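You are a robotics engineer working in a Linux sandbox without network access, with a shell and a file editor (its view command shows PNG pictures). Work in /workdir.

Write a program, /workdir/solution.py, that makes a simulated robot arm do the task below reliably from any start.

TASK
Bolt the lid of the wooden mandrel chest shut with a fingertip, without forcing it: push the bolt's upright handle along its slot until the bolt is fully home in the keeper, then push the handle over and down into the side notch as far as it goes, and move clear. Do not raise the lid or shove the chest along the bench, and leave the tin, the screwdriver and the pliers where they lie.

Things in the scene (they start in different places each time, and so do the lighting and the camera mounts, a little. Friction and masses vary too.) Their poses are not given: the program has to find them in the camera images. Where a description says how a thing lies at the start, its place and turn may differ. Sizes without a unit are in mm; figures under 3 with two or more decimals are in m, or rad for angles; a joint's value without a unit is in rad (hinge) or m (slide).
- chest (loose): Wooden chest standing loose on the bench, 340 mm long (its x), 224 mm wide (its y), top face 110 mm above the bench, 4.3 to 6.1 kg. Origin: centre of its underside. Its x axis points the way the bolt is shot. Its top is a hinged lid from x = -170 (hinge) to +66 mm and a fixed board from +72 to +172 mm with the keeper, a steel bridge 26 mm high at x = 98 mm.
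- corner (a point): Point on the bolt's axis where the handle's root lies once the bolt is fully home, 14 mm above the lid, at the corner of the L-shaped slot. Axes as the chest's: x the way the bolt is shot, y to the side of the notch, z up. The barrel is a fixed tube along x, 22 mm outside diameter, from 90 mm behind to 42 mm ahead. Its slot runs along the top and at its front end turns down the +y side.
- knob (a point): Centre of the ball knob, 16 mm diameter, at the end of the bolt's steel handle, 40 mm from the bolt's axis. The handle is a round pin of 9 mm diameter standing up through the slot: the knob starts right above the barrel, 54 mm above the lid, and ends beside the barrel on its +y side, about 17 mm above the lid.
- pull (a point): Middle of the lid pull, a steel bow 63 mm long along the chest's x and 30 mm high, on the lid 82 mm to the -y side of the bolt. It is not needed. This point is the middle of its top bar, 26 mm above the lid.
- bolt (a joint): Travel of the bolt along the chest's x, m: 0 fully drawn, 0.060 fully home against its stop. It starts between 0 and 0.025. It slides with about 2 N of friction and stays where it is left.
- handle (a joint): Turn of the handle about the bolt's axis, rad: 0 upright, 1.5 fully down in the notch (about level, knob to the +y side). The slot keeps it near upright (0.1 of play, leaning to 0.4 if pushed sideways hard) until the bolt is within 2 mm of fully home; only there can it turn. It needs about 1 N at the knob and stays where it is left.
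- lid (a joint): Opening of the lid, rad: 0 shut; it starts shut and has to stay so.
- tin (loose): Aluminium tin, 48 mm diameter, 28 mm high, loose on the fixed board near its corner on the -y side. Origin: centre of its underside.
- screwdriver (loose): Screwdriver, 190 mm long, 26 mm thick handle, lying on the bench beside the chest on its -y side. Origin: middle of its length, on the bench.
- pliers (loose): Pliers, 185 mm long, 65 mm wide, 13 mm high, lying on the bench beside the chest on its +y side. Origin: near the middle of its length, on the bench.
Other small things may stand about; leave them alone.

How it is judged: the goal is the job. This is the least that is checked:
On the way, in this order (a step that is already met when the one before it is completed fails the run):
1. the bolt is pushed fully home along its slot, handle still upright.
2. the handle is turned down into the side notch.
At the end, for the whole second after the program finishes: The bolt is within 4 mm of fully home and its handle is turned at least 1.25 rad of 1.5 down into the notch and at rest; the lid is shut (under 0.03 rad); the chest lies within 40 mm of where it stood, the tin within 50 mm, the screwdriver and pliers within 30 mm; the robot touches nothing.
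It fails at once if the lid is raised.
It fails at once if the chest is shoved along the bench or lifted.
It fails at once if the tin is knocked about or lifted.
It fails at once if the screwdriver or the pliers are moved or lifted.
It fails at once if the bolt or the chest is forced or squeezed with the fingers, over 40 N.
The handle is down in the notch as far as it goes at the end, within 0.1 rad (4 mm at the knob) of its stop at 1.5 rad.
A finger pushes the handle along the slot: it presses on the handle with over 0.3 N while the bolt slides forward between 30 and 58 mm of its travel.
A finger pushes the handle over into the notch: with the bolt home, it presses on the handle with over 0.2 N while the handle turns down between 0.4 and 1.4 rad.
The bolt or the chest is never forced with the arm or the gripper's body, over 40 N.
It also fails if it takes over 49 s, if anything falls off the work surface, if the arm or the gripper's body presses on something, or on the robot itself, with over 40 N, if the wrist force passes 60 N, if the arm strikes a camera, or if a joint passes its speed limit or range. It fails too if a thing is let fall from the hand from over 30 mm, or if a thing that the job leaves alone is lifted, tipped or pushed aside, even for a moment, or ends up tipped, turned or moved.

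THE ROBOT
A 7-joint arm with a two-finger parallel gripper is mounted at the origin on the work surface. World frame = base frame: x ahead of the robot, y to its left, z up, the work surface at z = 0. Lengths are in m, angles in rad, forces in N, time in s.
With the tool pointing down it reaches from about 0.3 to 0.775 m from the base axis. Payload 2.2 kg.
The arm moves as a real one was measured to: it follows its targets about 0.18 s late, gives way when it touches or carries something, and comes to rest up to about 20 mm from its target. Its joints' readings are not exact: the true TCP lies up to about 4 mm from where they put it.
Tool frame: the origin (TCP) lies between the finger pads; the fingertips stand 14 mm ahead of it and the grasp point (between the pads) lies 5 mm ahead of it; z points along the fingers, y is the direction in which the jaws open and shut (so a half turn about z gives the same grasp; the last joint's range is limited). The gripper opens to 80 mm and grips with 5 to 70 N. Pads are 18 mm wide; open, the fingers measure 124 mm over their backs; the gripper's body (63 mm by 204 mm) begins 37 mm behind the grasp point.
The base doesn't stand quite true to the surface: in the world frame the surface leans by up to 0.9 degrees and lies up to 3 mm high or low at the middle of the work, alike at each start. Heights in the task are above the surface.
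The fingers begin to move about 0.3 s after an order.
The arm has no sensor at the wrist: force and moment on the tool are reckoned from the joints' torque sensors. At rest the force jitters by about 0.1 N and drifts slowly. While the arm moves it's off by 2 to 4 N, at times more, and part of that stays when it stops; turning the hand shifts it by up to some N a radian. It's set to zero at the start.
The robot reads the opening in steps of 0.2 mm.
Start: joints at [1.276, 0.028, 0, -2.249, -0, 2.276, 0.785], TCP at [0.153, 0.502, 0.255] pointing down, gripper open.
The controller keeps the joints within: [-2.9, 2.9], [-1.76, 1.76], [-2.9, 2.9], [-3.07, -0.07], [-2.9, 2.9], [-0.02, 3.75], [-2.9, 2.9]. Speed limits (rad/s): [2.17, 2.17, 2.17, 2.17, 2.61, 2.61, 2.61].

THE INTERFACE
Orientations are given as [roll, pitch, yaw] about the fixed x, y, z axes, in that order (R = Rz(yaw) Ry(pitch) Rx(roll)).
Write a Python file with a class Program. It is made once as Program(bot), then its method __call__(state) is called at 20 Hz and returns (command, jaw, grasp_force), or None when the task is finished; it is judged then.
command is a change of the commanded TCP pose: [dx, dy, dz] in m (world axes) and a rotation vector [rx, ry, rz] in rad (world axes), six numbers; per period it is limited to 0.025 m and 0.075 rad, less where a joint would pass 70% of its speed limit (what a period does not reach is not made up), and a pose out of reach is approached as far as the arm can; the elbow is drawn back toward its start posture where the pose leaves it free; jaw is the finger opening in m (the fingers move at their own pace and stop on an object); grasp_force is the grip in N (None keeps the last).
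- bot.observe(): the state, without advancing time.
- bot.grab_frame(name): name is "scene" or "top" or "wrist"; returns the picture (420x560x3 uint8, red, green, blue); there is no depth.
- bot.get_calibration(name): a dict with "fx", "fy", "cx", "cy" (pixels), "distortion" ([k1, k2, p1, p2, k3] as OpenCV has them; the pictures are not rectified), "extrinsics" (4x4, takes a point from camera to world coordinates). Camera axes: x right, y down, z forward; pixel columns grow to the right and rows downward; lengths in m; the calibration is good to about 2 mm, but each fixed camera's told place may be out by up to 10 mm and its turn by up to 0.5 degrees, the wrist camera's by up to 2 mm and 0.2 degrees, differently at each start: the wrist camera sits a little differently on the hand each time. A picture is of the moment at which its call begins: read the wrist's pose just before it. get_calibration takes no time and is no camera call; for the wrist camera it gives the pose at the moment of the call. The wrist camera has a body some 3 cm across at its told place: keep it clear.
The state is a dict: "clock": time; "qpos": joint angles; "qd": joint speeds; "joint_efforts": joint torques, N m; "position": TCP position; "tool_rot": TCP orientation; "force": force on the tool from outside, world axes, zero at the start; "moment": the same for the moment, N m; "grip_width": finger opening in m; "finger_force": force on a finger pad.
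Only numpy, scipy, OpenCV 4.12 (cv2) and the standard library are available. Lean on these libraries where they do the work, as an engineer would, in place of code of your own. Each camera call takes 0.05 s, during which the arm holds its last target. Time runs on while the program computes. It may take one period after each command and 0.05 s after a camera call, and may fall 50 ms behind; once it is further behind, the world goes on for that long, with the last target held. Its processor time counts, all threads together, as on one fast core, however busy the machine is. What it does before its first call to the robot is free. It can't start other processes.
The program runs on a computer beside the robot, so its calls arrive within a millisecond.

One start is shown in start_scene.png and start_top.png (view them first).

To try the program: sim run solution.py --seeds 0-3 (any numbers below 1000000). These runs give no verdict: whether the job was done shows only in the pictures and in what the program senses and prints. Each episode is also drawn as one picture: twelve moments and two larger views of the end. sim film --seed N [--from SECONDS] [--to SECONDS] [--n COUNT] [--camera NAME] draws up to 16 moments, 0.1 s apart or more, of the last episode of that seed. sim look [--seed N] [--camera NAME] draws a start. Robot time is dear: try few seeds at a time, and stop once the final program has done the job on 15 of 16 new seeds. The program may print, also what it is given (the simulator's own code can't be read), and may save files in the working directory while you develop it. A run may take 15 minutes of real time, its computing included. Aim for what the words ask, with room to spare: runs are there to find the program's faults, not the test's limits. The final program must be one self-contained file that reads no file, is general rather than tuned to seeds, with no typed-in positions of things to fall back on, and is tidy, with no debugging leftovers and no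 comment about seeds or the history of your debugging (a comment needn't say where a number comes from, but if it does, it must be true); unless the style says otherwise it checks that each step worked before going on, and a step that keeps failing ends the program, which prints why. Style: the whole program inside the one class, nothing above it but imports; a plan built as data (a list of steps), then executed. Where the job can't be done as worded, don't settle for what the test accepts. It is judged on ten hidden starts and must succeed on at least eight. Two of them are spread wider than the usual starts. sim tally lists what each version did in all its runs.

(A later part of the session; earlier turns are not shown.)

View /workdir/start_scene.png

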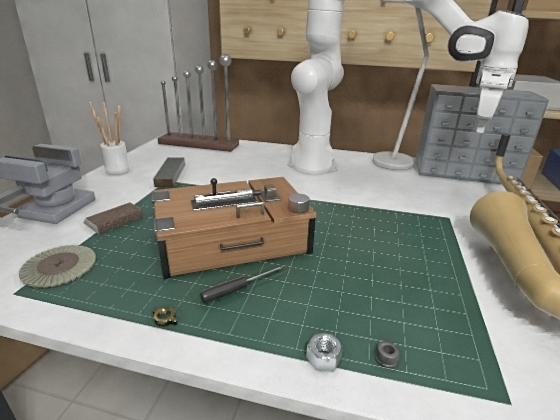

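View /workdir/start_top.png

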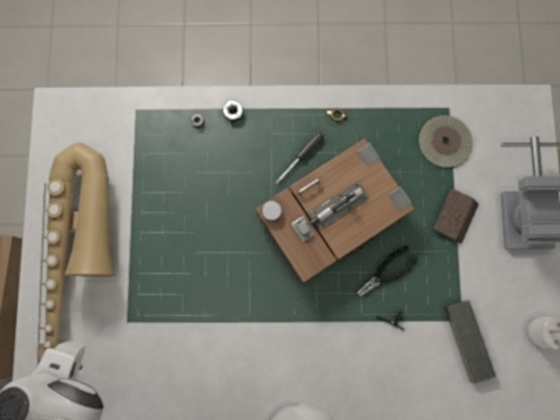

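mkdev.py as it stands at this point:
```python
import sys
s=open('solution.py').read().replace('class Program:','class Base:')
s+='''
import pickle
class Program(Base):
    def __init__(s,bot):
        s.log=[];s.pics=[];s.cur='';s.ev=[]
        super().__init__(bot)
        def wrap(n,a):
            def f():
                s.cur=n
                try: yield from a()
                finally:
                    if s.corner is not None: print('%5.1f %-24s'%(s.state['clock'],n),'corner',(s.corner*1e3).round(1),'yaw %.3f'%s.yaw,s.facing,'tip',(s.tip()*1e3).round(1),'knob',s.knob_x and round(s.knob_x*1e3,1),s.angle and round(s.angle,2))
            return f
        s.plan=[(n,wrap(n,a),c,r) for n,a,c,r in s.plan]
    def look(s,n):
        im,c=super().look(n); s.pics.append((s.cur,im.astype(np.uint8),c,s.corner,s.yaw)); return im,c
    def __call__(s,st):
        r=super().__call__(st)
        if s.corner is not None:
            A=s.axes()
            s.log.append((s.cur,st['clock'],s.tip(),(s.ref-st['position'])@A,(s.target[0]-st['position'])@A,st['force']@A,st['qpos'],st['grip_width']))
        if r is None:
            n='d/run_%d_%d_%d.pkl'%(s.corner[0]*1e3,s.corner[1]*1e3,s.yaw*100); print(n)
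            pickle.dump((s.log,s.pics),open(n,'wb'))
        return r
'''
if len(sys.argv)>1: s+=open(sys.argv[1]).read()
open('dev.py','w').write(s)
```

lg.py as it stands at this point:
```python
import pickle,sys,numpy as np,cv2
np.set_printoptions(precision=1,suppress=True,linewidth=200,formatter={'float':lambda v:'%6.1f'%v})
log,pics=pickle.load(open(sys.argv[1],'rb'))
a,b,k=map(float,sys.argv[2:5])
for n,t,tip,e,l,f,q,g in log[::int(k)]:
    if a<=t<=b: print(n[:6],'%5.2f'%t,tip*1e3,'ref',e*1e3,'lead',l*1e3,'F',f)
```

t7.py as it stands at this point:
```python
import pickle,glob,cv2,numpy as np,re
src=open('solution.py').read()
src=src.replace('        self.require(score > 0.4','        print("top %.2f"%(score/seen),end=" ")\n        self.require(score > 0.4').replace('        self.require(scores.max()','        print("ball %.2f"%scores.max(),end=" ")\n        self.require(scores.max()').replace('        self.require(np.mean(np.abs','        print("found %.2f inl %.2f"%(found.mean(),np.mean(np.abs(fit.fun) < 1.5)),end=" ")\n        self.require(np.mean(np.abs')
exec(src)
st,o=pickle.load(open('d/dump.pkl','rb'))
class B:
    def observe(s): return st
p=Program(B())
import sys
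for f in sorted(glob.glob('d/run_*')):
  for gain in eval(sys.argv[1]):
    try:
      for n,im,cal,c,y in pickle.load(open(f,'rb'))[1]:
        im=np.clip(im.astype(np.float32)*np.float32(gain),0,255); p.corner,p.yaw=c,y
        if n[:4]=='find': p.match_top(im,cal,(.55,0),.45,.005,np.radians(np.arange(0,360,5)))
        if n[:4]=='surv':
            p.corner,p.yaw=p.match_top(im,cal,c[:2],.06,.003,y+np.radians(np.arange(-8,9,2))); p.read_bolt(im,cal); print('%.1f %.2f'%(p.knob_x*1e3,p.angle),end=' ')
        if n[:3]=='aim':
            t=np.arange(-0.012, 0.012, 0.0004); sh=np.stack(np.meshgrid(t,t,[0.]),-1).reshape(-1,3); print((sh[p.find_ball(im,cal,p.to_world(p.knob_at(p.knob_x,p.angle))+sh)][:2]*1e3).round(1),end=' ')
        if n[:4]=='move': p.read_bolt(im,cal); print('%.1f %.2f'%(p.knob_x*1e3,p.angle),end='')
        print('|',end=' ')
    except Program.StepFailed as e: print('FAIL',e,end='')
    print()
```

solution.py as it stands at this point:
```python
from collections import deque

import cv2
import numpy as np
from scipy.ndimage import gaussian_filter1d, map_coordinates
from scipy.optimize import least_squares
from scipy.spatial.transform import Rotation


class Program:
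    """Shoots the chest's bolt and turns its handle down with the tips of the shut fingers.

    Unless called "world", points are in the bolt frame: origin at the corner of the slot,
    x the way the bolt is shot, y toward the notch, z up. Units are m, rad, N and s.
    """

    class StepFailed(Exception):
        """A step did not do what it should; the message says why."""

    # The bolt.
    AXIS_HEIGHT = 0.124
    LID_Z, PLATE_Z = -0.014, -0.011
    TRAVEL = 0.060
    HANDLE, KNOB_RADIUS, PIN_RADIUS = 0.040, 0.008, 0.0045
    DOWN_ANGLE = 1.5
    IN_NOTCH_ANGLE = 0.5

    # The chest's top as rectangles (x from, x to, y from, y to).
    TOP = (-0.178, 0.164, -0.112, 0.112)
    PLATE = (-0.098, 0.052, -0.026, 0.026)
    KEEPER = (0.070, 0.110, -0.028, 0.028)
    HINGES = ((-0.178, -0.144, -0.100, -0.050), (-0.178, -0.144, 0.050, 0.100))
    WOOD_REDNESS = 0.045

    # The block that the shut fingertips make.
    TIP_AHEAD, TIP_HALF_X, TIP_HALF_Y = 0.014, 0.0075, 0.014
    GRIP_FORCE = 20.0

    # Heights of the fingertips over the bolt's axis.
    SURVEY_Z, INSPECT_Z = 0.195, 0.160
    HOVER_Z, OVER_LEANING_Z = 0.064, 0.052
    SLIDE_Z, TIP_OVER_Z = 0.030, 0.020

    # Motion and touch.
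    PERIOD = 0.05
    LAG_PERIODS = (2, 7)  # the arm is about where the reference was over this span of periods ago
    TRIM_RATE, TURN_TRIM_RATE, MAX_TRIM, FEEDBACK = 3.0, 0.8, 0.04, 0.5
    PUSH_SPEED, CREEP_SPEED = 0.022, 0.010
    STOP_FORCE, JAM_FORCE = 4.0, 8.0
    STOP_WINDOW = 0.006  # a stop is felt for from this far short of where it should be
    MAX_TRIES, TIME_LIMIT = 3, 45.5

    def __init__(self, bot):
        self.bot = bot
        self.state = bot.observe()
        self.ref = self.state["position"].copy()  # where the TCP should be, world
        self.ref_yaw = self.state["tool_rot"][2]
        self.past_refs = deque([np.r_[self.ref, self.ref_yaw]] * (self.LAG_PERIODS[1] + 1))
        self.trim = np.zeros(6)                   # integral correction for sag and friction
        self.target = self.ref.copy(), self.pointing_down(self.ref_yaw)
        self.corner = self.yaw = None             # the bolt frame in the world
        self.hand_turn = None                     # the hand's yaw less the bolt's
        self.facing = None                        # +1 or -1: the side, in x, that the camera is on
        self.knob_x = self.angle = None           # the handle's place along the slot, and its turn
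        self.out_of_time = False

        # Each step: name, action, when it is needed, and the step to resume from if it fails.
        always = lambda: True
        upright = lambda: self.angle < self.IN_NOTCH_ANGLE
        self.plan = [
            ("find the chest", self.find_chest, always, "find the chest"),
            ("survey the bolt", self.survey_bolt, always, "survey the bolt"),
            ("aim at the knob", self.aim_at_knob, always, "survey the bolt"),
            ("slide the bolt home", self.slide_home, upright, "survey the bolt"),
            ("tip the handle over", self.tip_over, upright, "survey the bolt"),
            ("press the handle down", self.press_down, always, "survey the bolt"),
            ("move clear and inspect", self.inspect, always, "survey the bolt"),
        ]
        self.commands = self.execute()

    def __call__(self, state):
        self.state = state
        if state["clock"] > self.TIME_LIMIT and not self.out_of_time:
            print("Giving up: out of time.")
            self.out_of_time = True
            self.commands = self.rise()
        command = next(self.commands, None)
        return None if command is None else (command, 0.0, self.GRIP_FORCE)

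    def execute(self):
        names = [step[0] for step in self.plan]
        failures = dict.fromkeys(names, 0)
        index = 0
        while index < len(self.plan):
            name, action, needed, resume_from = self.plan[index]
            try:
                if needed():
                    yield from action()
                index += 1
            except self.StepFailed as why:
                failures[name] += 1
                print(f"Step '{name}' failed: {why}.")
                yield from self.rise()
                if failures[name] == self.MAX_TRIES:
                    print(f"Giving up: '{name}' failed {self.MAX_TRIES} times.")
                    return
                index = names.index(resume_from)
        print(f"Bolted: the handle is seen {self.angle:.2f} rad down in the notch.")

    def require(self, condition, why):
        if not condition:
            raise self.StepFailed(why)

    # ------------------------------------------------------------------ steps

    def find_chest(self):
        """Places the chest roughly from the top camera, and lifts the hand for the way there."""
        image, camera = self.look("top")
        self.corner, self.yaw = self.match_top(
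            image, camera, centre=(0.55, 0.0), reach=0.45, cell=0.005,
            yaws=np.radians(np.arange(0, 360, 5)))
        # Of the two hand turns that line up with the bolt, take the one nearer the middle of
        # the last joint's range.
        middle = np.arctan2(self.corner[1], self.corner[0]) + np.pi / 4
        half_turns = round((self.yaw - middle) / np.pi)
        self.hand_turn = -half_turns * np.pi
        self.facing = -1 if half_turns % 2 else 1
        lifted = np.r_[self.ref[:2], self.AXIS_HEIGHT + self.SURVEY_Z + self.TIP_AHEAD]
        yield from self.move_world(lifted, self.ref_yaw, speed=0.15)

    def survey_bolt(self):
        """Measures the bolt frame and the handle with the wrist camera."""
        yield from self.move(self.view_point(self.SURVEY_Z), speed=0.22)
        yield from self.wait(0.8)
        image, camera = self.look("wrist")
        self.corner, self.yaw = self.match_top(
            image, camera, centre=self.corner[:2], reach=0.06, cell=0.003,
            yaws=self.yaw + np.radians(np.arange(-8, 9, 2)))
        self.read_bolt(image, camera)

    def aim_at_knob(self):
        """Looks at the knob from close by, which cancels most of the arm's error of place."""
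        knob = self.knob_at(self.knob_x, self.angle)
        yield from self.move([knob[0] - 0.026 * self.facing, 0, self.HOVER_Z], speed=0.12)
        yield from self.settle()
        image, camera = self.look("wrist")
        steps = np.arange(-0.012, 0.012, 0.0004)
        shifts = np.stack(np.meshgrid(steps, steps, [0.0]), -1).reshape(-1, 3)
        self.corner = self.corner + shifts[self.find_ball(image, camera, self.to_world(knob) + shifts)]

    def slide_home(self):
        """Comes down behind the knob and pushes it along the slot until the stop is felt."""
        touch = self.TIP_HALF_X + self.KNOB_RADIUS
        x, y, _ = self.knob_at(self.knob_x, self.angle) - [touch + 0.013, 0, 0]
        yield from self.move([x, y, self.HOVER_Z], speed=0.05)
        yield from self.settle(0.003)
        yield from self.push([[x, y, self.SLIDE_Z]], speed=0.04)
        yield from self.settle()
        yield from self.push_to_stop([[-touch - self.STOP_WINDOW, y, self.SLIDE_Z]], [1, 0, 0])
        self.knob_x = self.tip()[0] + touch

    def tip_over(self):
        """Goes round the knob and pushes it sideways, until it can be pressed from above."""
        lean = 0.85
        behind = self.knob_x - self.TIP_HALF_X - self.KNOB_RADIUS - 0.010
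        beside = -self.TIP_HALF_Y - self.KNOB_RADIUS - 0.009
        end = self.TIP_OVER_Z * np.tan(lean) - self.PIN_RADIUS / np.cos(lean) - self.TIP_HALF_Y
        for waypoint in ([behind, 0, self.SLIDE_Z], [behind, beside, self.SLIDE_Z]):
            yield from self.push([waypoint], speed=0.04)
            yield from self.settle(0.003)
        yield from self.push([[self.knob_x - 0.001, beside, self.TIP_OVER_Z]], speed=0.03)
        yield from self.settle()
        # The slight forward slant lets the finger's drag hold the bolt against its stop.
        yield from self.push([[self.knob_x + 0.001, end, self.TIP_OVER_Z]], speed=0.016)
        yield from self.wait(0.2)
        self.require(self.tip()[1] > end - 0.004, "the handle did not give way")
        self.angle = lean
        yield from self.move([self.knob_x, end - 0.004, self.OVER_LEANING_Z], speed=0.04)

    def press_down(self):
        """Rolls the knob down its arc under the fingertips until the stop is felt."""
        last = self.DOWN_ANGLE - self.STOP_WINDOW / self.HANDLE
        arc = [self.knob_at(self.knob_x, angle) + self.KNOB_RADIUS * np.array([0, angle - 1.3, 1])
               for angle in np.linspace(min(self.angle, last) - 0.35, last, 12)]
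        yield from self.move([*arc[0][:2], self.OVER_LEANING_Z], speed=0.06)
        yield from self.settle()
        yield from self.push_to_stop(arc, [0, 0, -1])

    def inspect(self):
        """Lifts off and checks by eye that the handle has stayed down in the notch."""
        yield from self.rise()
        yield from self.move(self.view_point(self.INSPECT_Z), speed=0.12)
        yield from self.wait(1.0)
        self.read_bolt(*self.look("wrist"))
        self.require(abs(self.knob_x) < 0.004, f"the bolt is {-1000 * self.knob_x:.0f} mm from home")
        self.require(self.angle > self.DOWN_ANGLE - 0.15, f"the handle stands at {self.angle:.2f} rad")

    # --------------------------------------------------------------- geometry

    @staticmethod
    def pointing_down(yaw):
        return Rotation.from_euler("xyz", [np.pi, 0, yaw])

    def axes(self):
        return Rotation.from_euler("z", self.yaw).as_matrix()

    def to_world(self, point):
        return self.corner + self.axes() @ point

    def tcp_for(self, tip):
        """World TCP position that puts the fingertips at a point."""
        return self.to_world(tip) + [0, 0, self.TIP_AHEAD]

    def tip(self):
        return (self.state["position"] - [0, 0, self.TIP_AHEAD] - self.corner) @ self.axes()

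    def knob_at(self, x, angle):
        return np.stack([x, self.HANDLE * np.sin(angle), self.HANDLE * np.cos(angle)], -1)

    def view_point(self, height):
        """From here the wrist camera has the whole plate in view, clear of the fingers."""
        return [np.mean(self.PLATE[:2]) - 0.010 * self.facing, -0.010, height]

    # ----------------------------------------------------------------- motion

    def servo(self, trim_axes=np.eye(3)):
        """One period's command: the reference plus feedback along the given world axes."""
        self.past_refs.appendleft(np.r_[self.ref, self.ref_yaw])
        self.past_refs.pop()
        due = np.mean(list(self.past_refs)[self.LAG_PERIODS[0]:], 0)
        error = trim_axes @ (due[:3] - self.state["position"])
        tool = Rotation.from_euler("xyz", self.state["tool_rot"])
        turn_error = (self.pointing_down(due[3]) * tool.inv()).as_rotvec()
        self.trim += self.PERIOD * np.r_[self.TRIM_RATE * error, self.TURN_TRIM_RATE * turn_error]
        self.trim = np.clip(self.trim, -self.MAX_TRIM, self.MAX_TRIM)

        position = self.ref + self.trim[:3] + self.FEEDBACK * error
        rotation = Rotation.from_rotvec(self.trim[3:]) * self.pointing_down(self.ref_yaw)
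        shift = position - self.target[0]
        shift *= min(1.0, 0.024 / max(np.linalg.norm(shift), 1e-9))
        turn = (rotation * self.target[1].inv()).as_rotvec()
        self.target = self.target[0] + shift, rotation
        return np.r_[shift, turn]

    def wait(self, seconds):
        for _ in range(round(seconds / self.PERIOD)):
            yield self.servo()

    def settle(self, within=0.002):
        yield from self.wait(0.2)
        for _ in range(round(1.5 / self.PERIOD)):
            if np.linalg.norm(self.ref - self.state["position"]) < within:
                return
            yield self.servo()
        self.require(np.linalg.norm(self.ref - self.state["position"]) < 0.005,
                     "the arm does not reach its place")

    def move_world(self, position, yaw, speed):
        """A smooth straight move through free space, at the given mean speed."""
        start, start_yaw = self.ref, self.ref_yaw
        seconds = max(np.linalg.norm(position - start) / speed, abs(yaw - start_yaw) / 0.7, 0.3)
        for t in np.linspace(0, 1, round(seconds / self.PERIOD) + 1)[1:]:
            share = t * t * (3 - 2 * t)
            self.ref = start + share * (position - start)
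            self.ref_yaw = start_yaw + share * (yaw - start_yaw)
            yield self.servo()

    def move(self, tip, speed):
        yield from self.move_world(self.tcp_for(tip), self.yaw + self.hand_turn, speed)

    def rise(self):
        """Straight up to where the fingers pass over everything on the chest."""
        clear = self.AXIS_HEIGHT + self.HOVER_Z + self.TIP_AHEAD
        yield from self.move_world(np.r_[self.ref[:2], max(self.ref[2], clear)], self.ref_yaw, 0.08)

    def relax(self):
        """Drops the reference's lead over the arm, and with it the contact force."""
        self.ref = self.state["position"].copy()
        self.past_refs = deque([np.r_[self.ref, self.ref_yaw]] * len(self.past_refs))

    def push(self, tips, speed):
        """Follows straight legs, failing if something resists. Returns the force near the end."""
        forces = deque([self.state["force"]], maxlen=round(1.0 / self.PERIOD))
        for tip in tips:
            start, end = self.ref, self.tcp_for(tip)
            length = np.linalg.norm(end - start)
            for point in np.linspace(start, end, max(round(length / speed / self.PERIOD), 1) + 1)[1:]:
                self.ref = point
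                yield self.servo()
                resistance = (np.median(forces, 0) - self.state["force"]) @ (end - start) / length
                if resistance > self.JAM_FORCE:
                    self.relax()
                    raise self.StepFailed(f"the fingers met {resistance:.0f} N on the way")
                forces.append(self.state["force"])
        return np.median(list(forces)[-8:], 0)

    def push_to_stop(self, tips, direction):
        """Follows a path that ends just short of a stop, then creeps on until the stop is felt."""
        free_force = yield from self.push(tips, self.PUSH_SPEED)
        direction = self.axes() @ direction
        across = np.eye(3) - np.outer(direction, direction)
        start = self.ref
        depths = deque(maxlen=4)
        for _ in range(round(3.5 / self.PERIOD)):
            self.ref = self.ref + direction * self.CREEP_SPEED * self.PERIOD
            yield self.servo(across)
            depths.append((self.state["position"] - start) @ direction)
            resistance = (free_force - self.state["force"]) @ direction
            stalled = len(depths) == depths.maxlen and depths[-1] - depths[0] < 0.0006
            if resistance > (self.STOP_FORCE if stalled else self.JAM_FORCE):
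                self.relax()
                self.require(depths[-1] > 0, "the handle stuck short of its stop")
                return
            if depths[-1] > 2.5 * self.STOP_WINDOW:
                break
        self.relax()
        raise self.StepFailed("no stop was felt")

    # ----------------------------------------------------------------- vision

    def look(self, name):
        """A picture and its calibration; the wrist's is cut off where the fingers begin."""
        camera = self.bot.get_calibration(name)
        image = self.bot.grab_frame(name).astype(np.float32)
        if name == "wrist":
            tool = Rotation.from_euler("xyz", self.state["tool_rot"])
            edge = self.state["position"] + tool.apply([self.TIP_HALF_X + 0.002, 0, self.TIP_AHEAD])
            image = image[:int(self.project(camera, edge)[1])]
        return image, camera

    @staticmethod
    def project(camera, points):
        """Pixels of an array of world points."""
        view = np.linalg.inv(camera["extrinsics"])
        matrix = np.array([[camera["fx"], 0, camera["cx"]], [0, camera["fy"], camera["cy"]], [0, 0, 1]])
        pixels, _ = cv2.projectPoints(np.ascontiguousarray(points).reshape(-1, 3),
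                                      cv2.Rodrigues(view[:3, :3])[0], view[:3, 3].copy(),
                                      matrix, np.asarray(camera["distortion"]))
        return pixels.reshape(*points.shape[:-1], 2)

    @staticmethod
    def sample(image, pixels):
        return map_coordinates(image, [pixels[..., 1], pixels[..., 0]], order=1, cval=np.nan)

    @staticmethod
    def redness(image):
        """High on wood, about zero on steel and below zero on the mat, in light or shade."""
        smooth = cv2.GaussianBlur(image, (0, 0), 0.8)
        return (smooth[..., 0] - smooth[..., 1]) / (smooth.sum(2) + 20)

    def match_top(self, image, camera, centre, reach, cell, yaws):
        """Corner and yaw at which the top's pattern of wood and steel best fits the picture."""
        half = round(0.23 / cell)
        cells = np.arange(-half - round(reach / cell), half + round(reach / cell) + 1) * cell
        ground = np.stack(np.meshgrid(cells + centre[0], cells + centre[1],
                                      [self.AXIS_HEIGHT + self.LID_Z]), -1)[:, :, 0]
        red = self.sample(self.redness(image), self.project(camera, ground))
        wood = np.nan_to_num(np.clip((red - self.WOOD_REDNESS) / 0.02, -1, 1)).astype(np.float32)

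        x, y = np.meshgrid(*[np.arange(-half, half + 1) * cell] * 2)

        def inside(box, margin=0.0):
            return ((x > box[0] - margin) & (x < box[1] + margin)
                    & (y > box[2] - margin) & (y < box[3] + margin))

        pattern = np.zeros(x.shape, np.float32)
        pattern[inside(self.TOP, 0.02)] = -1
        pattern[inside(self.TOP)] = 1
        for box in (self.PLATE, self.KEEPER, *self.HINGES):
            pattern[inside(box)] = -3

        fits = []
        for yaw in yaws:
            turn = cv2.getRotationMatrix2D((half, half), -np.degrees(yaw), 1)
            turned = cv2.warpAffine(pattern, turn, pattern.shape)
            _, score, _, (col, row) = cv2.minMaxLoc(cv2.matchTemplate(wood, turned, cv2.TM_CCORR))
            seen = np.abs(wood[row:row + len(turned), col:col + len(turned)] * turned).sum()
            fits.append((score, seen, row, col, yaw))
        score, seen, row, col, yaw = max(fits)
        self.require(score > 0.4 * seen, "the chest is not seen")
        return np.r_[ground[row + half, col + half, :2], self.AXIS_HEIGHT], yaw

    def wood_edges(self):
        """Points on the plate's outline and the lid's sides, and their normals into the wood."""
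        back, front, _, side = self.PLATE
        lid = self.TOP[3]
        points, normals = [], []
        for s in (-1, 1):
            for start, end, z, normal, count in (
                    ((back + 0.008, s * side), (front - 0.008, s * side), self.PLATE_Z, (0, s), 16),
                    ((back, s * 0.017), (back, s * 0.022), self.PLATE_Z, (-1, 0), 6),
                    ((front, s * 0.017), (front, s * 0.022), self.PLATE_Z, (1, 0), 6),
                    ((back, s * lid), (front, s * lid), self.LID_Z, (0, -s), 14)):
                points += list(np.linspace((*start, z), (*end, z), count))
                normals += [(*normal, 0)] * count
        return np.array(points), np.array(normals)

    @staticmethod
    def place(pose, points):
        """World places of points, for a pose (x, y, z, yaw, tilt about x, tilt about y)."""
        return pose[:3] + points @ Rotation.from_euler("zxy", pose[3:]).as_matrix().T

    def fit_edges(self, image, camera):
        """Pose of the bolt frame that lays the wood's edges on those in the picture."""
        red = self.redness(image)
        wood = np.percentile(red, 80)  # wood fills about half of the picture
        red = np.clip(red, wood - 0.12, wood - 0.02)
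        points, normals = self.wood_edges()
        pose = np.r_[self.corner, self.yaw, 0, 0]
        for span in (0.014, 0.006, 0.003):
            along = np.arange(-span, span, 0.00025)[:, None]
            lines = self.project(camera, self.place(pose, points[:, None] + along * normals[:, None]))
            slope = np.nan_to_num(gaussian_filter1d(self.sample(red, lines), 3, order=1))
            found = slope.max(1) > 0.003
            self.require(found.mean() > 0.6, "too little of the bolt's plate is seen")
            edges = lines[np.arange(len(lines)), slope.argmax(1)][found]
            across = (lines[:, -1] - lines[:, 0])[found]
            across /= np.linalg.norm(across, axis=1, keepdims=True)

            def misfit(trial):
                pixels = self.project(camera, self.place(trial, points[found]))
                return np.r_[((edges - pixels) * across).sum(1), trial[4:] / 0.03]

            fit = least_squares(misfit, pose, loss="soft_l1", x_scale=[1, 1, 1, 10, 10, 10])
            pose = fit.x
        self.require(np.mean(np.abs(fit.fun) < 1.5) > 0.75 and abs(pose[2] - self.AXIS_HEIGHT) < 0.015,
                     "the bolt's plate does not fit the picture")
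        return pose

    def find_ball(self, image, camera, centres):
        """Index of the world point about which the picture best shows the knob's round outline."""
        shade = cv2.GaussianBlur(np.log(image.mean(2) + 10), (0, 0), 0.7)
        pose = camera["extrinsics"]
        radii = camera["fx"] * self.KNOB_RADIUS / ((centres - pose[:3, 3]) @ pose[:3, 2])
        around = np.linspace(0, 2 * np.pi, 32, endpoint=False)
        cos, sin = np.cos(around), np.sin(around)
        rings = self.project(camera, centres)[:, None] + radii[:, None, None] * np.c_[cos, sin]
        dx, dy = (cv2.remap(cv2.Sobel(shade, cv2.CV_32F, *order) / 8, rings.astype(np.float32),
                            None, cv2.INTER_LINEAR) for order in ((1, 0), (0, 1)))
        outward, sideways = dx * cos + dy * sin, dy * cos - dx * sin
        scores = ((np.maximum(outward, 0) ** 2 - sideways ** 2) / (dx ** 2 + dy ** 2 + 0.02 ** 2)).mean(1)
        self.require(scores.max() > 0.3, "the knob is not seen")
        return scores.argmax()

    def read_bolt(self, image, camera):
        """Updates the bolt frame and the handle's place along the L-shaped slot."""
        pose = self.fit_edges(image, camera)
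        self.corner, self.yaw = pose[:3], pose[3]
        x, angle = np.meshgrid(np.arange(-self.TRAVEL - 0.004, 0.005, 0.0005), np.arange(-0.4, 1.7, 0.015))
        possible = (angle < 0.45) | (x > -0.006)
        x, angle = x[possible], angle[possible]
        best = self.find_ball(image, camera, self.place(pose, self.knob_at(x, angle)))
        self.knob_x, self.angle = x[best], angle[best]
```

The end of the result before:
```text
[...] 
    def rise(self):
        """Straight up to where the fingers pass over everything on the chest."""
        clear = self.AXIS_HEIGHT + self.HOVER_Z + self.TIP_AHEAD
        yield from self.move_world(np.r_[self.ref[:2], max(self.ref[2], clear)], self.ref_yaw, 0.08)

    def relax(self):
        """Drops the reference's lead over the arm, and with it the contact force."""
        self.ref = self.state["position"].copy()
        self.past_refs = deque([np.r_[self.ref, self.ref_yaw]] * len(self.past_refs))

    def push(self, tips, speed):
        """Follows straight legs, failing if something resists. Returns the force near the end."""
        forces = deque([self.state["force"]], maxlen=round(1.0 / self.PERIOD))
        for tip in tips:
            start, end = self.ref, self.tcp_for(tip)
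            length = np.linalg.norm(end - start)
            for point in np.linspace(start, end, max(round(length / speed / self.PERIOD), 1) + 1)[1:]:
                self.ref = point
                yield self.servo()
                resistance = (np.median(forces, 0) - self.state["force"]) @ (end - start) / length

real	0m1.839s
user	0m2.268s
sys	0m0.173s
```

```bash
cd /workdir; sim run solution.py --seeds 100-107
```

```text
seed 100: ran (27.02 s, 0.12 s of it while the program computed)
  peaks (forces smoothed over 0.04 s; joint_speed as a share of its limit): {'wrist_N': 7.74, 'joint_speed': 0.44}
  printed:
    Bolted: the handle is seen 1.45 rad down in the notch.
seed 101: ran (26.61 s, 0.11 s of it while the program computed)
  peaks (forces smoothed over 0.04 s; joint_speed as a share of its limit): {'wrist_N': 8.01, 'joint_speed': 0.29}
  printed:
    Bolted: the handle is seen 1.36 rad down in the notch.
seed 102: ran (26.39 s, 0.09 s of it while the program computed)
  peaks (forces smoothed over 0.04 s; joint_speed as a share of its limit): {'wrist_N': 7.06, 'joint_speed': 0.28}
  printed:
    Bolted: the handle is seen 1.37 rad down in the notch.
seed 103: ran (27.25 s, 0.1 s of it while the program computed)
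  peaks (forces smoothed over 0.04 s; joint_speed as a share of its limit): {'wrist_N': 7.16, 'joint_speed': 0.28}
  printed:
    Bolted: the handle is seen 1.46 rad down in the notch.
seed 104: ran (27.3 s, 0.05 s of it while the program computed)
  peaks (forces smoothed over 0.04 s; joint_speed as a share of its limit): {'wrist_N': 5.58, 'joint_speed': 0.38}
  printed:
    Bolted: the handle is seen 1.49 rad down in the notch.
seed 105: ran (27.77 s, 0.07 s of it while the program computed)
  peaks (forces smoothed over 0.04 s; joint_speed as a share of its limit): {'wrist_N': 7.28, 'joint_speed': 0.44}
  printed:
    Bolted: the handle is seen 1.45 rad down in the notch.
seed 106: ran (27.67 s, 0.07 s of it while the program computed)
  peaks (forces smoothed over 0.04 s; joint_speed as a share of its limit): {'wrist_N': 5.15, 'joint_speed': 0.32}
  printed:
    Bolted: the handle is seen 1.42 rad down in the notch.
seed 107: ran (26.07 s, 0.07 s of it while the program computed)
  peaks (forces smoothed over 0.04 s; joint_speed as a share of its limit): {'wrist_N': 6.19, 'joint_speed': 0.38}
  printed:
    Bolted: the handle is seen 1.42 rad down in the notch.
seed 100 drawn, picture: /workdir/pics/film_18_100.png
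seed 101 drawn, picture: /workdir/pics/film_18_101.png
seed 102 drawn, picture: /workdir/pics/film_18_102.png
seed 103 drawn, picture: /workdir/pics/film_18_103.png
seed 104 drawn, picture: /workdir/pics/film_18_104.png
seed 105 drawn, picture: /workdir/pics/film_18_105.png
seed 106 drawn, picture: /workdir/pics/film_18_106.png
seed 107 drawn, picture: /workdir/pics/film_18_107.png
8 run
```

```bash
cd /workdir; cat > extra.txt <<'E'
    def inspect(s):
        try: yield from super().inspect()
        finally: print('own reading',s.angle)
        for y in (-.07,.10):
            p=s.view_point(.16); p[1]=y
            yield from s.move(p,.12); yield from s.wait(.9); s.look('wrist')
E
python3 mkdev.py extra.txt; sim run dev.py --seeds 101-102; for f in $(ls -t d/run_*|head -2); do python3 lg.py $f 20.5 24 2 | grep -E "press|move" | tail -28|head -22; echo; done
```

```text
seed 101: ran (30.41 s, 0.11 s of it while the program computed)
  peaks (forces smoothed over 0.04 s; joint_speed as a share of its limit): {'wrist_N': 8.01, 'joint_speed': 0.29}
  printed:
      0.7 find the chest           corner [580. -35. 124.] yaw 5.672 1 tip [-659.3  197.7  169. ] knob None None
      4.5 survey the bolt          corner [577.1 -42.1 125.7] yaw 5.639 1 tip [-33.6  -3.8 192.9] knob -51.5 0.02
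      5.9 aim at the knob          corner [575.9 -38.1 125.7] yaw 5.639 1 tip [-74.8  -3.3  64.5] knob -51.5 0.02
     11.8 slide the bolt home      corner [575.9 -38.1 125.7] yaw 5.639 1 tip [-15.1   1.   30. ] knob 0.4 0.02
     17.9 tip the handle over      corner [575.9 -38.1 125.7] yaw 5.639 1 tip [ 2.5  3.5 48.8] knob 0.4 0.85
     22.7 press the handle down    corner [575.9 -38.1 125.7] yaw 5.639 1 tip [ 1.4 40.9  9.1] knob 0.4 0.85
    own reading 1.3550000000000018
     29.1 move clear and inspect   corner [577.1 -40.9 125.1] yaw 5.640 1 tip [-31.  100.9 158.6] knob 2.0 1.36
    Bolted: the handle is seen 1.36 rad down in the notch.
    d/run_577_-40_564.pkl
seed 102: ran (30.19 s, 0.09 s of it while the program computed)
  peaks (forces smoothed over 0.04 s; joint_speed as a share of its limit): {'wrist_N': 7.06, 'joint_speed': 0.3}
  printed:
      0.7 find the chest           corner [600. -60. 124.] yaw 0.873 1 tip [145.8 705.4 169. ] knob None None
      4.8 survey the bolt          corner [591.3 -75.7 122. ] yaw 0.851 1 tip [-12.9  -9.  194.4] knob -42.0 0.04
      6.3 aim at the knob          corner [593.7 -72.5 122. ] yaw 0.851 1 tip [-72.8   0.4  63.8] knob -42.0 0.04
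     11.9 slide the bolt home      corner [593.7 -72.5 122. ] yaw 0.851 1 tip [-14.7   0.8  29.9] knob 0.8 0.04
     18.3 tip the handle over      corner [593.7 -72.5 122. ] yaw 0.851 1 tip [ 2.9  1.6 49.1] knob 0.8 0.85
     22.4 press the handle down    corner [593.7 -72.5 122. ] yaw 0.851 1 tip [ 0.4 41.  12.9] knob 0.8 0.85
    own reading 1.3700000000000014
     28.8 move clear and inspect   corner [592.2 -74.4 121.2] yaw 0.852 1 tip [-34.5 101.7 160.9] knob 1.5 1.37
    Bolted: the handle is seen 1.37 rad down in the notch.
    d/run_592_-74_85.pkl
seed 101 drawn, picture: /workdir/pics/film_20_101.png
seed 102 drawn, picture: /workdir/pics/film_20_102.png
2 run
press  21.26 [   0.6   40.2   15.6] ref [  -0.1   -0.8   -2.3] lead [   7.6    3.0   -3.6] F [   3.6    0.8    2.6]
press  21.36 [   0.7   40.4   14.7] ref [  -0.3   -0.9   -2.4] lead [   7.4    2.5   -3.7] F [   3.6    0.6    2.9]
press  21.46 [   0.8   40.5   13.9] ref [  -0.4   -1.0   -2.7] lead [   7.1    2.0   -3.9] F [   4.0    0.5    3.1]
press  21.56 [   0.9   40.5   13.1] ref [  -0.5   -1.1   -2.9] lead [   6.8    1.6   -4.1] F [   3.7    0.2    3.1]
press  21.66 [   1.0   40.6   12.3] ref [  -0.6   -1.2   -3.0] lead [   6.4    1.1   -4.3] F [   3.6    0.6    3.0]
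press  21.76 [   1.1   40.7   11.3] ref [  -0.7   -1.2   -3.1] lead [   6.1    0.7   -4.3] F [   3.7    0.7    2.5]
press  21.86 [   1.2   40.7   10.4] ref [  -0.8   -1.3   -3.1] lead [   5.8    0.2   -4.4] F [   3.6    0.6    2.6]
press  21.96 [   1.3   40.8    9.4] ref [  -0.8   -1.3   -3.2] lead [   5.4   -0.3   -4.4] F [   3.1   -0.0    4.8]
press  22.06 [   1.3   40.8    9.4] ref [  -0.9   -1.4   -4.1] lead [   5.1   -0.7   -5.4] F [   2.7   -0.4    5.0]
press  22.16 [   1.3   40.8    9.4] ref [  -0.9   -1.4   -5.1] lead [   4.8   -1.1   -6.4] F [   2.8   -0.3    5.0]
press  22.26 [   1.3   40.8    9.4] ref [  -0.9   -1.4   -6.1] lead [   4.5   -1.6   -7.4] F [   2.7   -0.2    5.1]
press  22.36 [   1.3   40.8    9.3] ref [  -0.9   -1.4   -7.1] lead [   4.2   -2.0   -8.3] F [   2.4   -0.3    5.6]
press  22.46 [   1.4   40.8    9.3] ref [  -0.9   -1.4   -8.0] lead [   3.9   -2.4   -9.2] F [   2.3   -0.4    6.2]
press  22.56 [   1.4   40.8    9.2] ref [  -0.9   -1.4   -8.9] lead [   3.6   -2.9  -10.2] F [   2.0   -0.5    6.9]
move c 22.66 [   1.4   40.9    9.1] ref [   0.0    0.0    0.9] lead [   4.9   -1.0   -0.3] F [   1.8   -0.6    7.4]
move c 22.76 [   1.4   40.9    9.1] ref [  -0.0   -0.0    7.2] lead [   4.9   -1.0    6.1] F [   1.6   -0.7    7.8]
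move c 22.86 [   1.5   40.9    9.4] ref [  -0.1   -0.1   17.3] lead [   4.7   -1.1   17.2] F [   1.7   -0.9    4.6]
move c 22.96 [   1.8   41.1   10.3] ref [  -0.4   -0.2   28.5] lead [   4.2   -1.4   31.9] F [   3.8   -0.2    1.1]
move c 23.06 [   3.1   42.0   14.5] ref [  -1.7   -1.1   35.8] lead [   1.9   -3.0   44.1] F [   3.4    0.1   -0.8]
move c 23.16 [   4.1   42.7   24.9] ref [  -2.7   -1.9   34.1] lead [  -0.3   -4.6   46.0] F [   4.7   -0.1   -3.4]
move c 23.26 [   4.3   42.9   40.7] ref [  -2.9   -2.1   21.7] lead [  -1.6   -5.5   33.5] F [   5.0   -0.5   -2.1]
move c 23.36 [   3.7   42.5   57.2] ref [  -3.3   -3.2    8.2] lead [  -2.4   -6.9   16.3] F [   4.6    0.3   -1.8]

press  21.24 [   0.5   40.0   17.0] ref [   0.2   -0.6   -3.2] lead [  -0.5    1.7   -1.4] F [   1.6    0.9    2.8]
press  21.34 [   0.4   40.3   16.5] ref [   0.4   -0.9   -3.8] lead [  -0.2    1.0   -1.9] F [   1.9    0.9    2.7]
press  21.44 [   0.4   40.4   16.3] ref [   0.4   -0.9   -4.6] lead [  -0.1    0.6   -2.8] F [   1.8    1.0    2.7]
press  21.54 [   0.4   40.4   16.2] ref [   0.4   -1.0   -5.4] lead [   0.1    0.3   -3.6] F [   2.0    1.0    2.7]
press  21.64 [   0.3   40.5   16.0] ref [   0.4   -1.1   -6.3] lead [   0.2   -0.2   -4.4] F [   2.0    0.9    2.8]
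press  21.74 [   0.3   40.6   15.6] ref [   0.4   -1.2   -6.8] lead [   0.3   -0.6   -5.0] F [   2.1    1.4    2.7]
press  21.84 [   0.4   40.8   14.8] ref [   0.4   -1.3   -7.0] lead [   0.4   -1.3   -5.2] F [   2.1    1.7    2.7]
press  21.94 [   0.4   41.0   13.8] ref [   0.4   -1.6   -7.0] lead [   0.5   -2.1   -5.2] F [   1.8    2.0    2.6]
press  22.04 [   0.4   41.0   13.0] ref [   0.3   -1.6   -7.3] lead [   0.6   -2.5   -5.4] F [   1.2    2.7    5.1]
press  22.14 [   0.4   41.0   13.0] ref [   0.3   -1.6   -8.3] lead [   0.7   -3.0   -6.4] F [   1.3    2.8    5.3]
press  22.24 [   0.4   41.0   13.0] ref [   0.3   -1.5   -9.3] lead [   0.8   -3.4   -7.4] F [   1.3    2.8    5.2]
press  22.34 [   0.4   41.0   13.0] ref [   0.3   -1.5  -10.2] lead [   0.8   -3.9   -8.4] F [   1.2    3.0    5.7]
move c 22.44 [   0.4   41.0   12.9] ref [   0.0    0.0    0.9] lead [   0.4   -1.8    2.7] F [   1.0    3.3    6.2]
move c 22.54 [   0.5   40.9   12.9] ref [  -0.0    0.0    7.2] lead [   0.4   -1.8    9.2] F [   1.1    3.6    6.6]
move c 22.64 [   0.5   40.8   13.4] ref [  -0.1    0.1   17.1] lead [   0.2   -1.6   20.0] F [   1.9    2.4    2.0]
move c 22.74 [   0.8   40.4   14.8] ref [  -0.4    0.5   27.7] lead [  -0.3   -0.9   33.6] F [   2.1    1.9   -0.1]
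move c 22.84 [   1.6   39.5   20.2] ref [  -1.1    1.5   33.8] lead [  -1.7    0.9   43.6] F [   1.7    2.1   -1.9]
move c 22.94 [   1.9   39.1   31.3] ref [  -1.4    1.8   31.4] lead [  -2.5    2.0   43.6] F [   1.7    0.9   -1.4]
move c 23.04 [   1.8   39.2   46.8] ref [  -1.4    1.7   19.2] lead [  -2.8    2.4   30.7] F [   1.3    0.9   -0.3]
move c 23.14 [   1.4   39.8   62.3] ref [  -2.0   -0.5    6.7] lead [  -3.5    0.3   14.4] F [   1.0    0.4   -0.0]
move c 23.24 [   0.8   40.6   72.2] ref [  -4.2   -5.4    4.6] lead [  -5.8   -5.2    8.1] F [   0.8    0.0    0.2]
move c 23.34 [   0.6   40.8   75.0] ref [  -8.0  -11.9   13.2] lead [ -10.4  -12.8   15.6] F [   0.8   -0.6   -0.6]
```

```bash
cd /workdir; cat > t8.py <<'E'
import pickle,cv2,numpy as np,sys
from solution import Program
from scipy.optimize import least_squares
np.set_printoptions(precision=2,suppress=True)
st,o=pickle.load(open('d/dump.pkl','rb'))
class B:
    def observe(s): return st
p=Program(B())
S=np.array([[x,y,-.0105] for x in(-.089,-.038,.043) for y in(-.0203,.0203)])
rows=[]
for f in sys.argv[1:]:
    pics=pickle.load(open(f,'rb'))[1][-3:]; obs=[];row=[]
    for n,im,cal,c,y in pics:
        p.corner,p.yaw=c,y; pose=np.r_[c,y,0,0]; imf=im.astype(np.float32)
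        g=np.log(imf.mean(2)+10); dog=cv2.GaussianBlur(g,(0,0),6)-cv2.GaussianBlur(g,(0,0),3)
        sh=np.stack(np.meshgrid(*[np.arange(-.008,.008,.0002)]*2,[0.]),-1).reshape(-1,3)
        p.require=lambda *a:None
        px=[]
        for s in S:
            p.KNOB_RADIUS=.0032; C=p.place(pose,s+sh*.6); px.append(p.project(cal,C[p.find_ball(imf,cal,C)]))
        px=np.array(px); p.KNOB_RADIUS=.008
        r=least_squares(lambda q:(p.project(cal,p.place(q,S))-px).ravel().tolist()+list(q[4:]/.02),pose,loss='soft_l1',x_scale=[1,1,1,10,10,10]); q=r.x
        C=p.place(q,np.array([0,.04,.003])+sh); k=p.project(cal,C[p.find_ball(imf,cal,C)])
        obs.append((q,cal,k)); print(np.abs(r.fun).max().round(2),(q-pose)*1e3)
        try: e=p.fit_edges(imf,cal); print('  edges',(e-pose)*1e3)
        except Exception as e: print(e)
        v=cv2.resize(im[...,::-1],None,fx=3,fy=3,interpolation=cv2.INTER_CUBIC)
        for a,col in((1.5,(0,255,0)),(1.35,(0,0,255))):
            cv2.circle(v,tuple(np.int32(p.project(cal,p.place(q,p.knob_at(0.,a)))*3+1)),3,col,-1)
        cv2.circle(v,tuple(np.int32(k*3+1)),44,(255,255,0),1)
        for u in px: cv2.circle(v,tuple(np.int32(u*3+1)),3,(255,255,0),-1)
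        m=np.int32(p.project(cal,p.place(q,np.array([-.02,.015,0])))[0]*3); row.append(v[:,max(0,m-280):max(0,m-280)+560][:900])
    r=least_squares(lambda X:np.concatenate([p.project(cal,p.place(q,X))-k for q,cal,k in obs]),[0,.04,0])
    print('knob',r.x*1e3,'angle',np.arctan2(r.x[1],r.x[2]),r.fun); rows.append(np.hstack(row))
cv2.imwrite('m.png',np.vstack(rows))
E
python3 t8.py d/run_577_-40_564.pkl d/run_592_-74_85.pkl
```

View /workdir/m.png

```text
0.52 [ 0.05 -1.35 -4.46  3.24 -7.09  0.17]
  edges [  1.2   -2.88  -0.57   1.69 -13.47  -4.5 ]
0.49 [ 0.28  1.08 -5.07  1.94 -8.97  2.96]
  edges [  0.69  -0.93  -0.64  -2.69 -40.27   6.39]
0.55 [-4.23  2.18 -2.52 -1.62 -3.56 -2.32]
  edges [ -1.69   2.67   3.16   4.63  -5.69 -34.54]
knob [ 2.82 41.32  3.17] angle 1.4943383589569217 [-0.61  0.38  0.39  0.35  0.26 -0.71]
0.4 [-3.23 -2.91 -2.68  2.77 -2.93  1.9 ]
  edges [-1.58 -1.9  -0.77  1.37 -7.68 13.07]
0.54 [ -1.32   0.61  -3.22  -1.47 -10.    -0.24]
  edges [  0.55   1.05  -0.31  -1.99 -22.06 -20.36]
0.37 [-2.1  -4.22 -0.73  5.62 -2.54  4.77]
  edges [-2.24 -2.09  3.82  7.92 23.42 20.21]
knob [ 2.61 41.05  2.64] angle 1.5066761669535909 [-0.31 -0.12  0.2  -0.12  0.11  0.24]
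```

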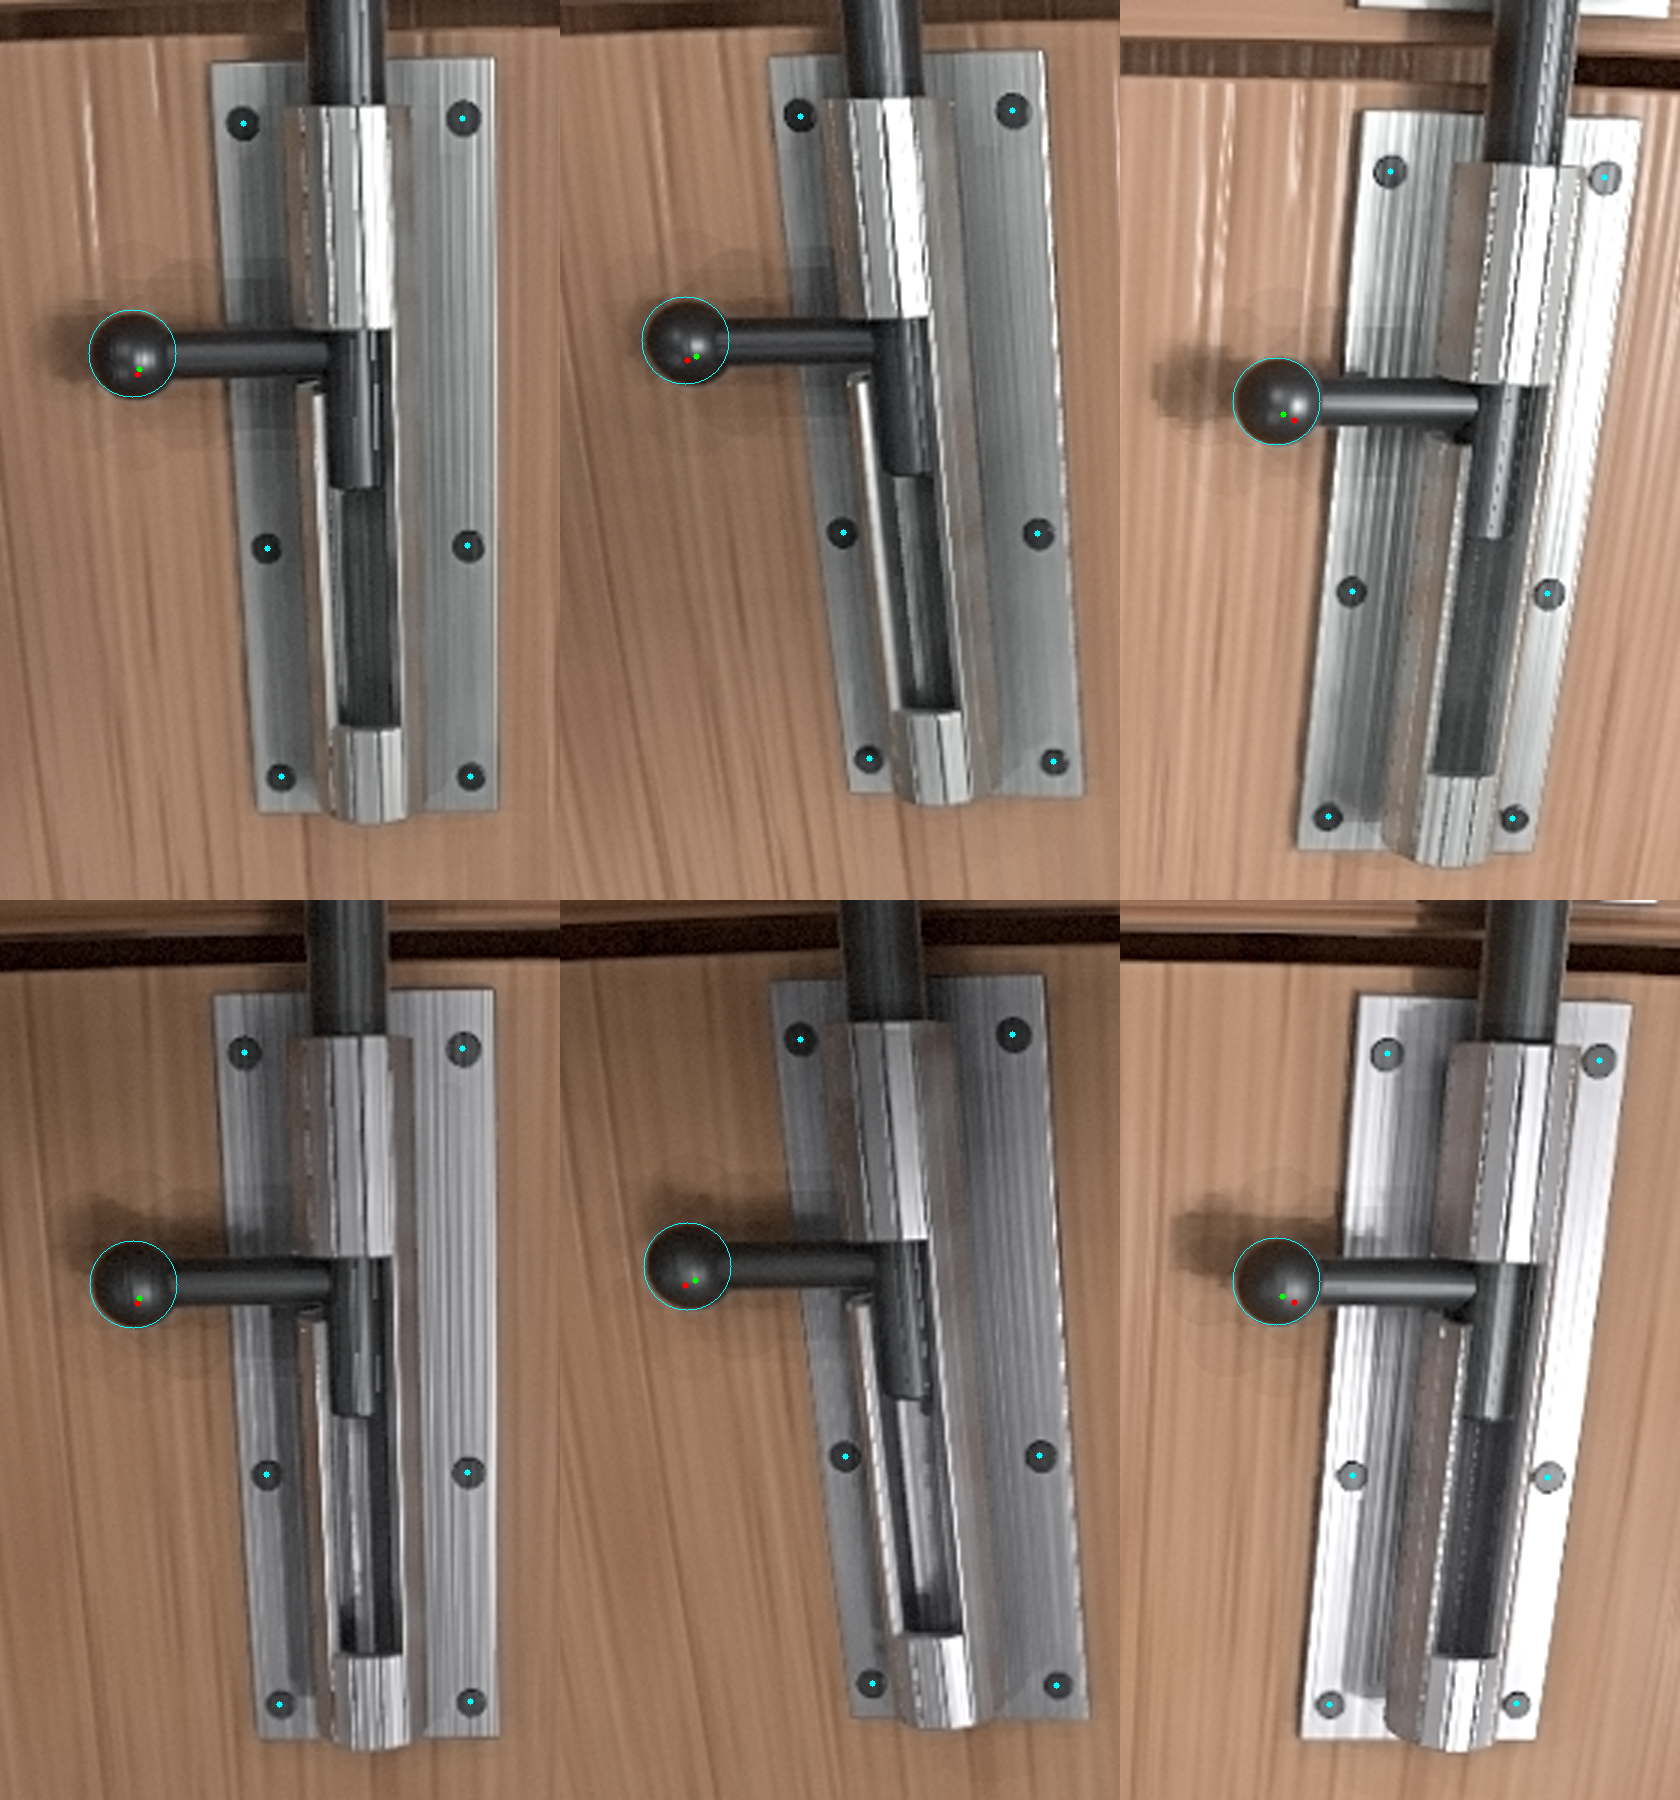

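```bash
cd /workdir; cat > t9.py <<'E'
import sys
exec(open('t7.py').read().split('import sys')[0])
for f in sys.argv[1:]:
  for n,im,cal,c,y in pickle.load(open(f,'rb'))[1][-3:]:
    for gain in [1,.5,(.92,1,1.08),(1.1,1,.9)]:
        p.corner,p.yaw=c,y
        try: p.read_bolt(np.clip(im*np.float32(gain),0,255).astype(np.float32),cal); print('-> %.1f %.2f'%(p.knob_x*1e3,p.angle),end=' | ')
        except Exception as e: print('FAIL',end=' | ')
    print()
E
python3 t9.py d/run_577_-40_564.pkl d/run_592_-74_85.pkl
```

```text
found 0.99 inl 1.00 ball 0.63 -> 2.0 1.36 | found 0.99 inl 1.00 ball 0.63 -> 1.5 1.46 | found 0.99 inl 1.00 ball 0.63 -> 2.0 1.37 | found 0.99 inl 1.00 ball 0.64 -> 1.5 1.42 | 
found 0.82 inl 0.99 ball 0.68 -> 1.5 1.45 | found 0.82 inl 0.99 ball 0.68 -> 1.5 1.45 | found 0.82 inl 0.99 ball 0.68 -> 1.5 1.45 | found 0.82 inl 0.99 ball 0.68 -> 1.5 1.45 | 
found 0.82 inl 1.00 ball 0.75 -> 1.5 1.57 | found 0.82 inl 1.00 ball 0.75 -> 1.5 1.57 | found 0.81 inl 1.00 ball 0.76 -> 1.5 1.58 | found 0.82 inl 1.00 ball 0.76 -> 1.5 1.58 | 
found 0.99 inl 0.95 ball 0.62 -> 1.5 1.37 | found 0.99 inl 0.95 ball 0.62 -> 2.0 1.36 | found 0.99 inl 0.95 ball 0.62 -> 1.5 1.39 | found 0.99 inl 0.95 ball 0.62 -> 2.0 1.34 | 
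found 0.82 inl 1.00 ball 0.69 -> 2.0 1.42 | found 0.82 inl 1.00 ball 0.69 -> 2.0 1.42 | found 0.82 inl 1.00 ball 0.70 -> 2.0 1.42 | found 0.82 inl 1.00 ball 0.70 -> 2.0 1.42 | 
found 0.82 inl 0.97 ball 0.77 -> 1.5 1.61 | found 0.82 inl 1.00 ball 0.76 -> 1.5 1.60 | found 0.82 inl 1.00 ball 0.76 -> 1.5 1.61 | found 0.82 inl 0.99 ball 0.77 -> 1.5 1.61 |
```

```bash
cd /workdir; python3 - <<'E'
s=open('solution.py').read()
def rep(a,b):
    global s
    assert s.count(a)==1,a
    s=s.replace(a,b)
rep("self.view_point(self.SURVEY_Z)","self.view_point(-0.010, self.SURVEY_Z)")
rep("        yield from self.move(self.view_point(self.INSPECT_Z), speed=0.12)","        # The knob's height hardly shows from straight above, so look from the notch's side.\n        yield from self.move(self.view_point(0.070, self.INSPECT_Z), speed=0.12)")
rep("def view_point(self, height)","def view_point(self, y, z)")
rep("self.facing, -0.010, height]","self.facing, y, z]")
rep("self.DOWN_ANGLE - 0.15,","self.DOWN_ANGLE - 0.1,")
rep("abs(self.knob_x) < 0.004","self.knob_x > -0.004")
open('solution.py','w').write(s)
E
sim run solution.py --seeds 200-207 | grep -v drawn
```

```text
seed 200: ran (26.55 s, 0.1 s of it while the program computed)
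  peaks (forces smoothed over 0.04 s; joint_speed as a share of its limit): {'wrist_N': 6.46, 'joint_speed': 0.26}
  printed:
    Bolted: the handle is seen 1.69 rad down in the notch.
seed 201: ran (26.34 s, 0.09 s of it while the program computed)
  peaks (forces smoothed over 0.04 s; joint_speed as a share of its limit): {'wrist_N': 6.2, 'joint_speed': 0.46}
  printed:
    Bolted: the handle is seen 1.67 rad down in the notch.
seed 202: ran (27.23 s, 0.08 s of it while the program computed)
  peaks (forces smoothed over 0.04 s; joint_speed as a share of its limit): {'wrist_N': 7.2, 'joint_speed': 0.34}
  printed:
    Bolted: the handle is seen 1.69 rad down in the notch.
seed 203: ran (25.64 s, 0.09 s of it while the program computed)
  peaks (forces smoothed over 0.04 s; joint_speed as a share of its limit): {'wrist_N': 6.14, 'joint_speed': 0.29}
  printed:
    Bolted: the handle is seen 1.69 rad down in the notch.
seed 204: ran (27.65 s, 0.05 s of it while the program computed)
  peaks (forces smoothed over 0.04 s; joint_speed as a share of its limit): {'wrist_N': 7.3, 'joint_speed': 0.43}
  printed:
    Bolted: the handle is seen 1.64 rad down in the notch.
seed 205: ran (28.63 s, 0.08 s of it while the program computed)
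  peaks (forces smoothed over 0.04 s; joint_speed as a share of its limit): {'wrist_N': 7.22, 'joint_speed': 0.54}
  printed:
    Bolted: the handle is seen 1.61 rad down in the notch.
seed 206: ran (26.47 s, 0.07 s of it while the program computed)
  peaks (forces smoothed over 0.04 s; joint_speed as a share of its limit): {'wrist_N': 6.43, 'joint_speed': 0.42}
  printed:
    Bolted: the handle is seen 1.69 rad down in the notch.
seed 207: ran (26.58 s, 0.08 s of it while the program computed)
  peaks (forces smoothed over 0.04 s; joint_speed as a share of its limit): {'wrist_N': 9.05, 'joint_speed': 0.26}
  printed:
    Bolted: the handle is seen 1.61 rad down in the notch.
8 run
```

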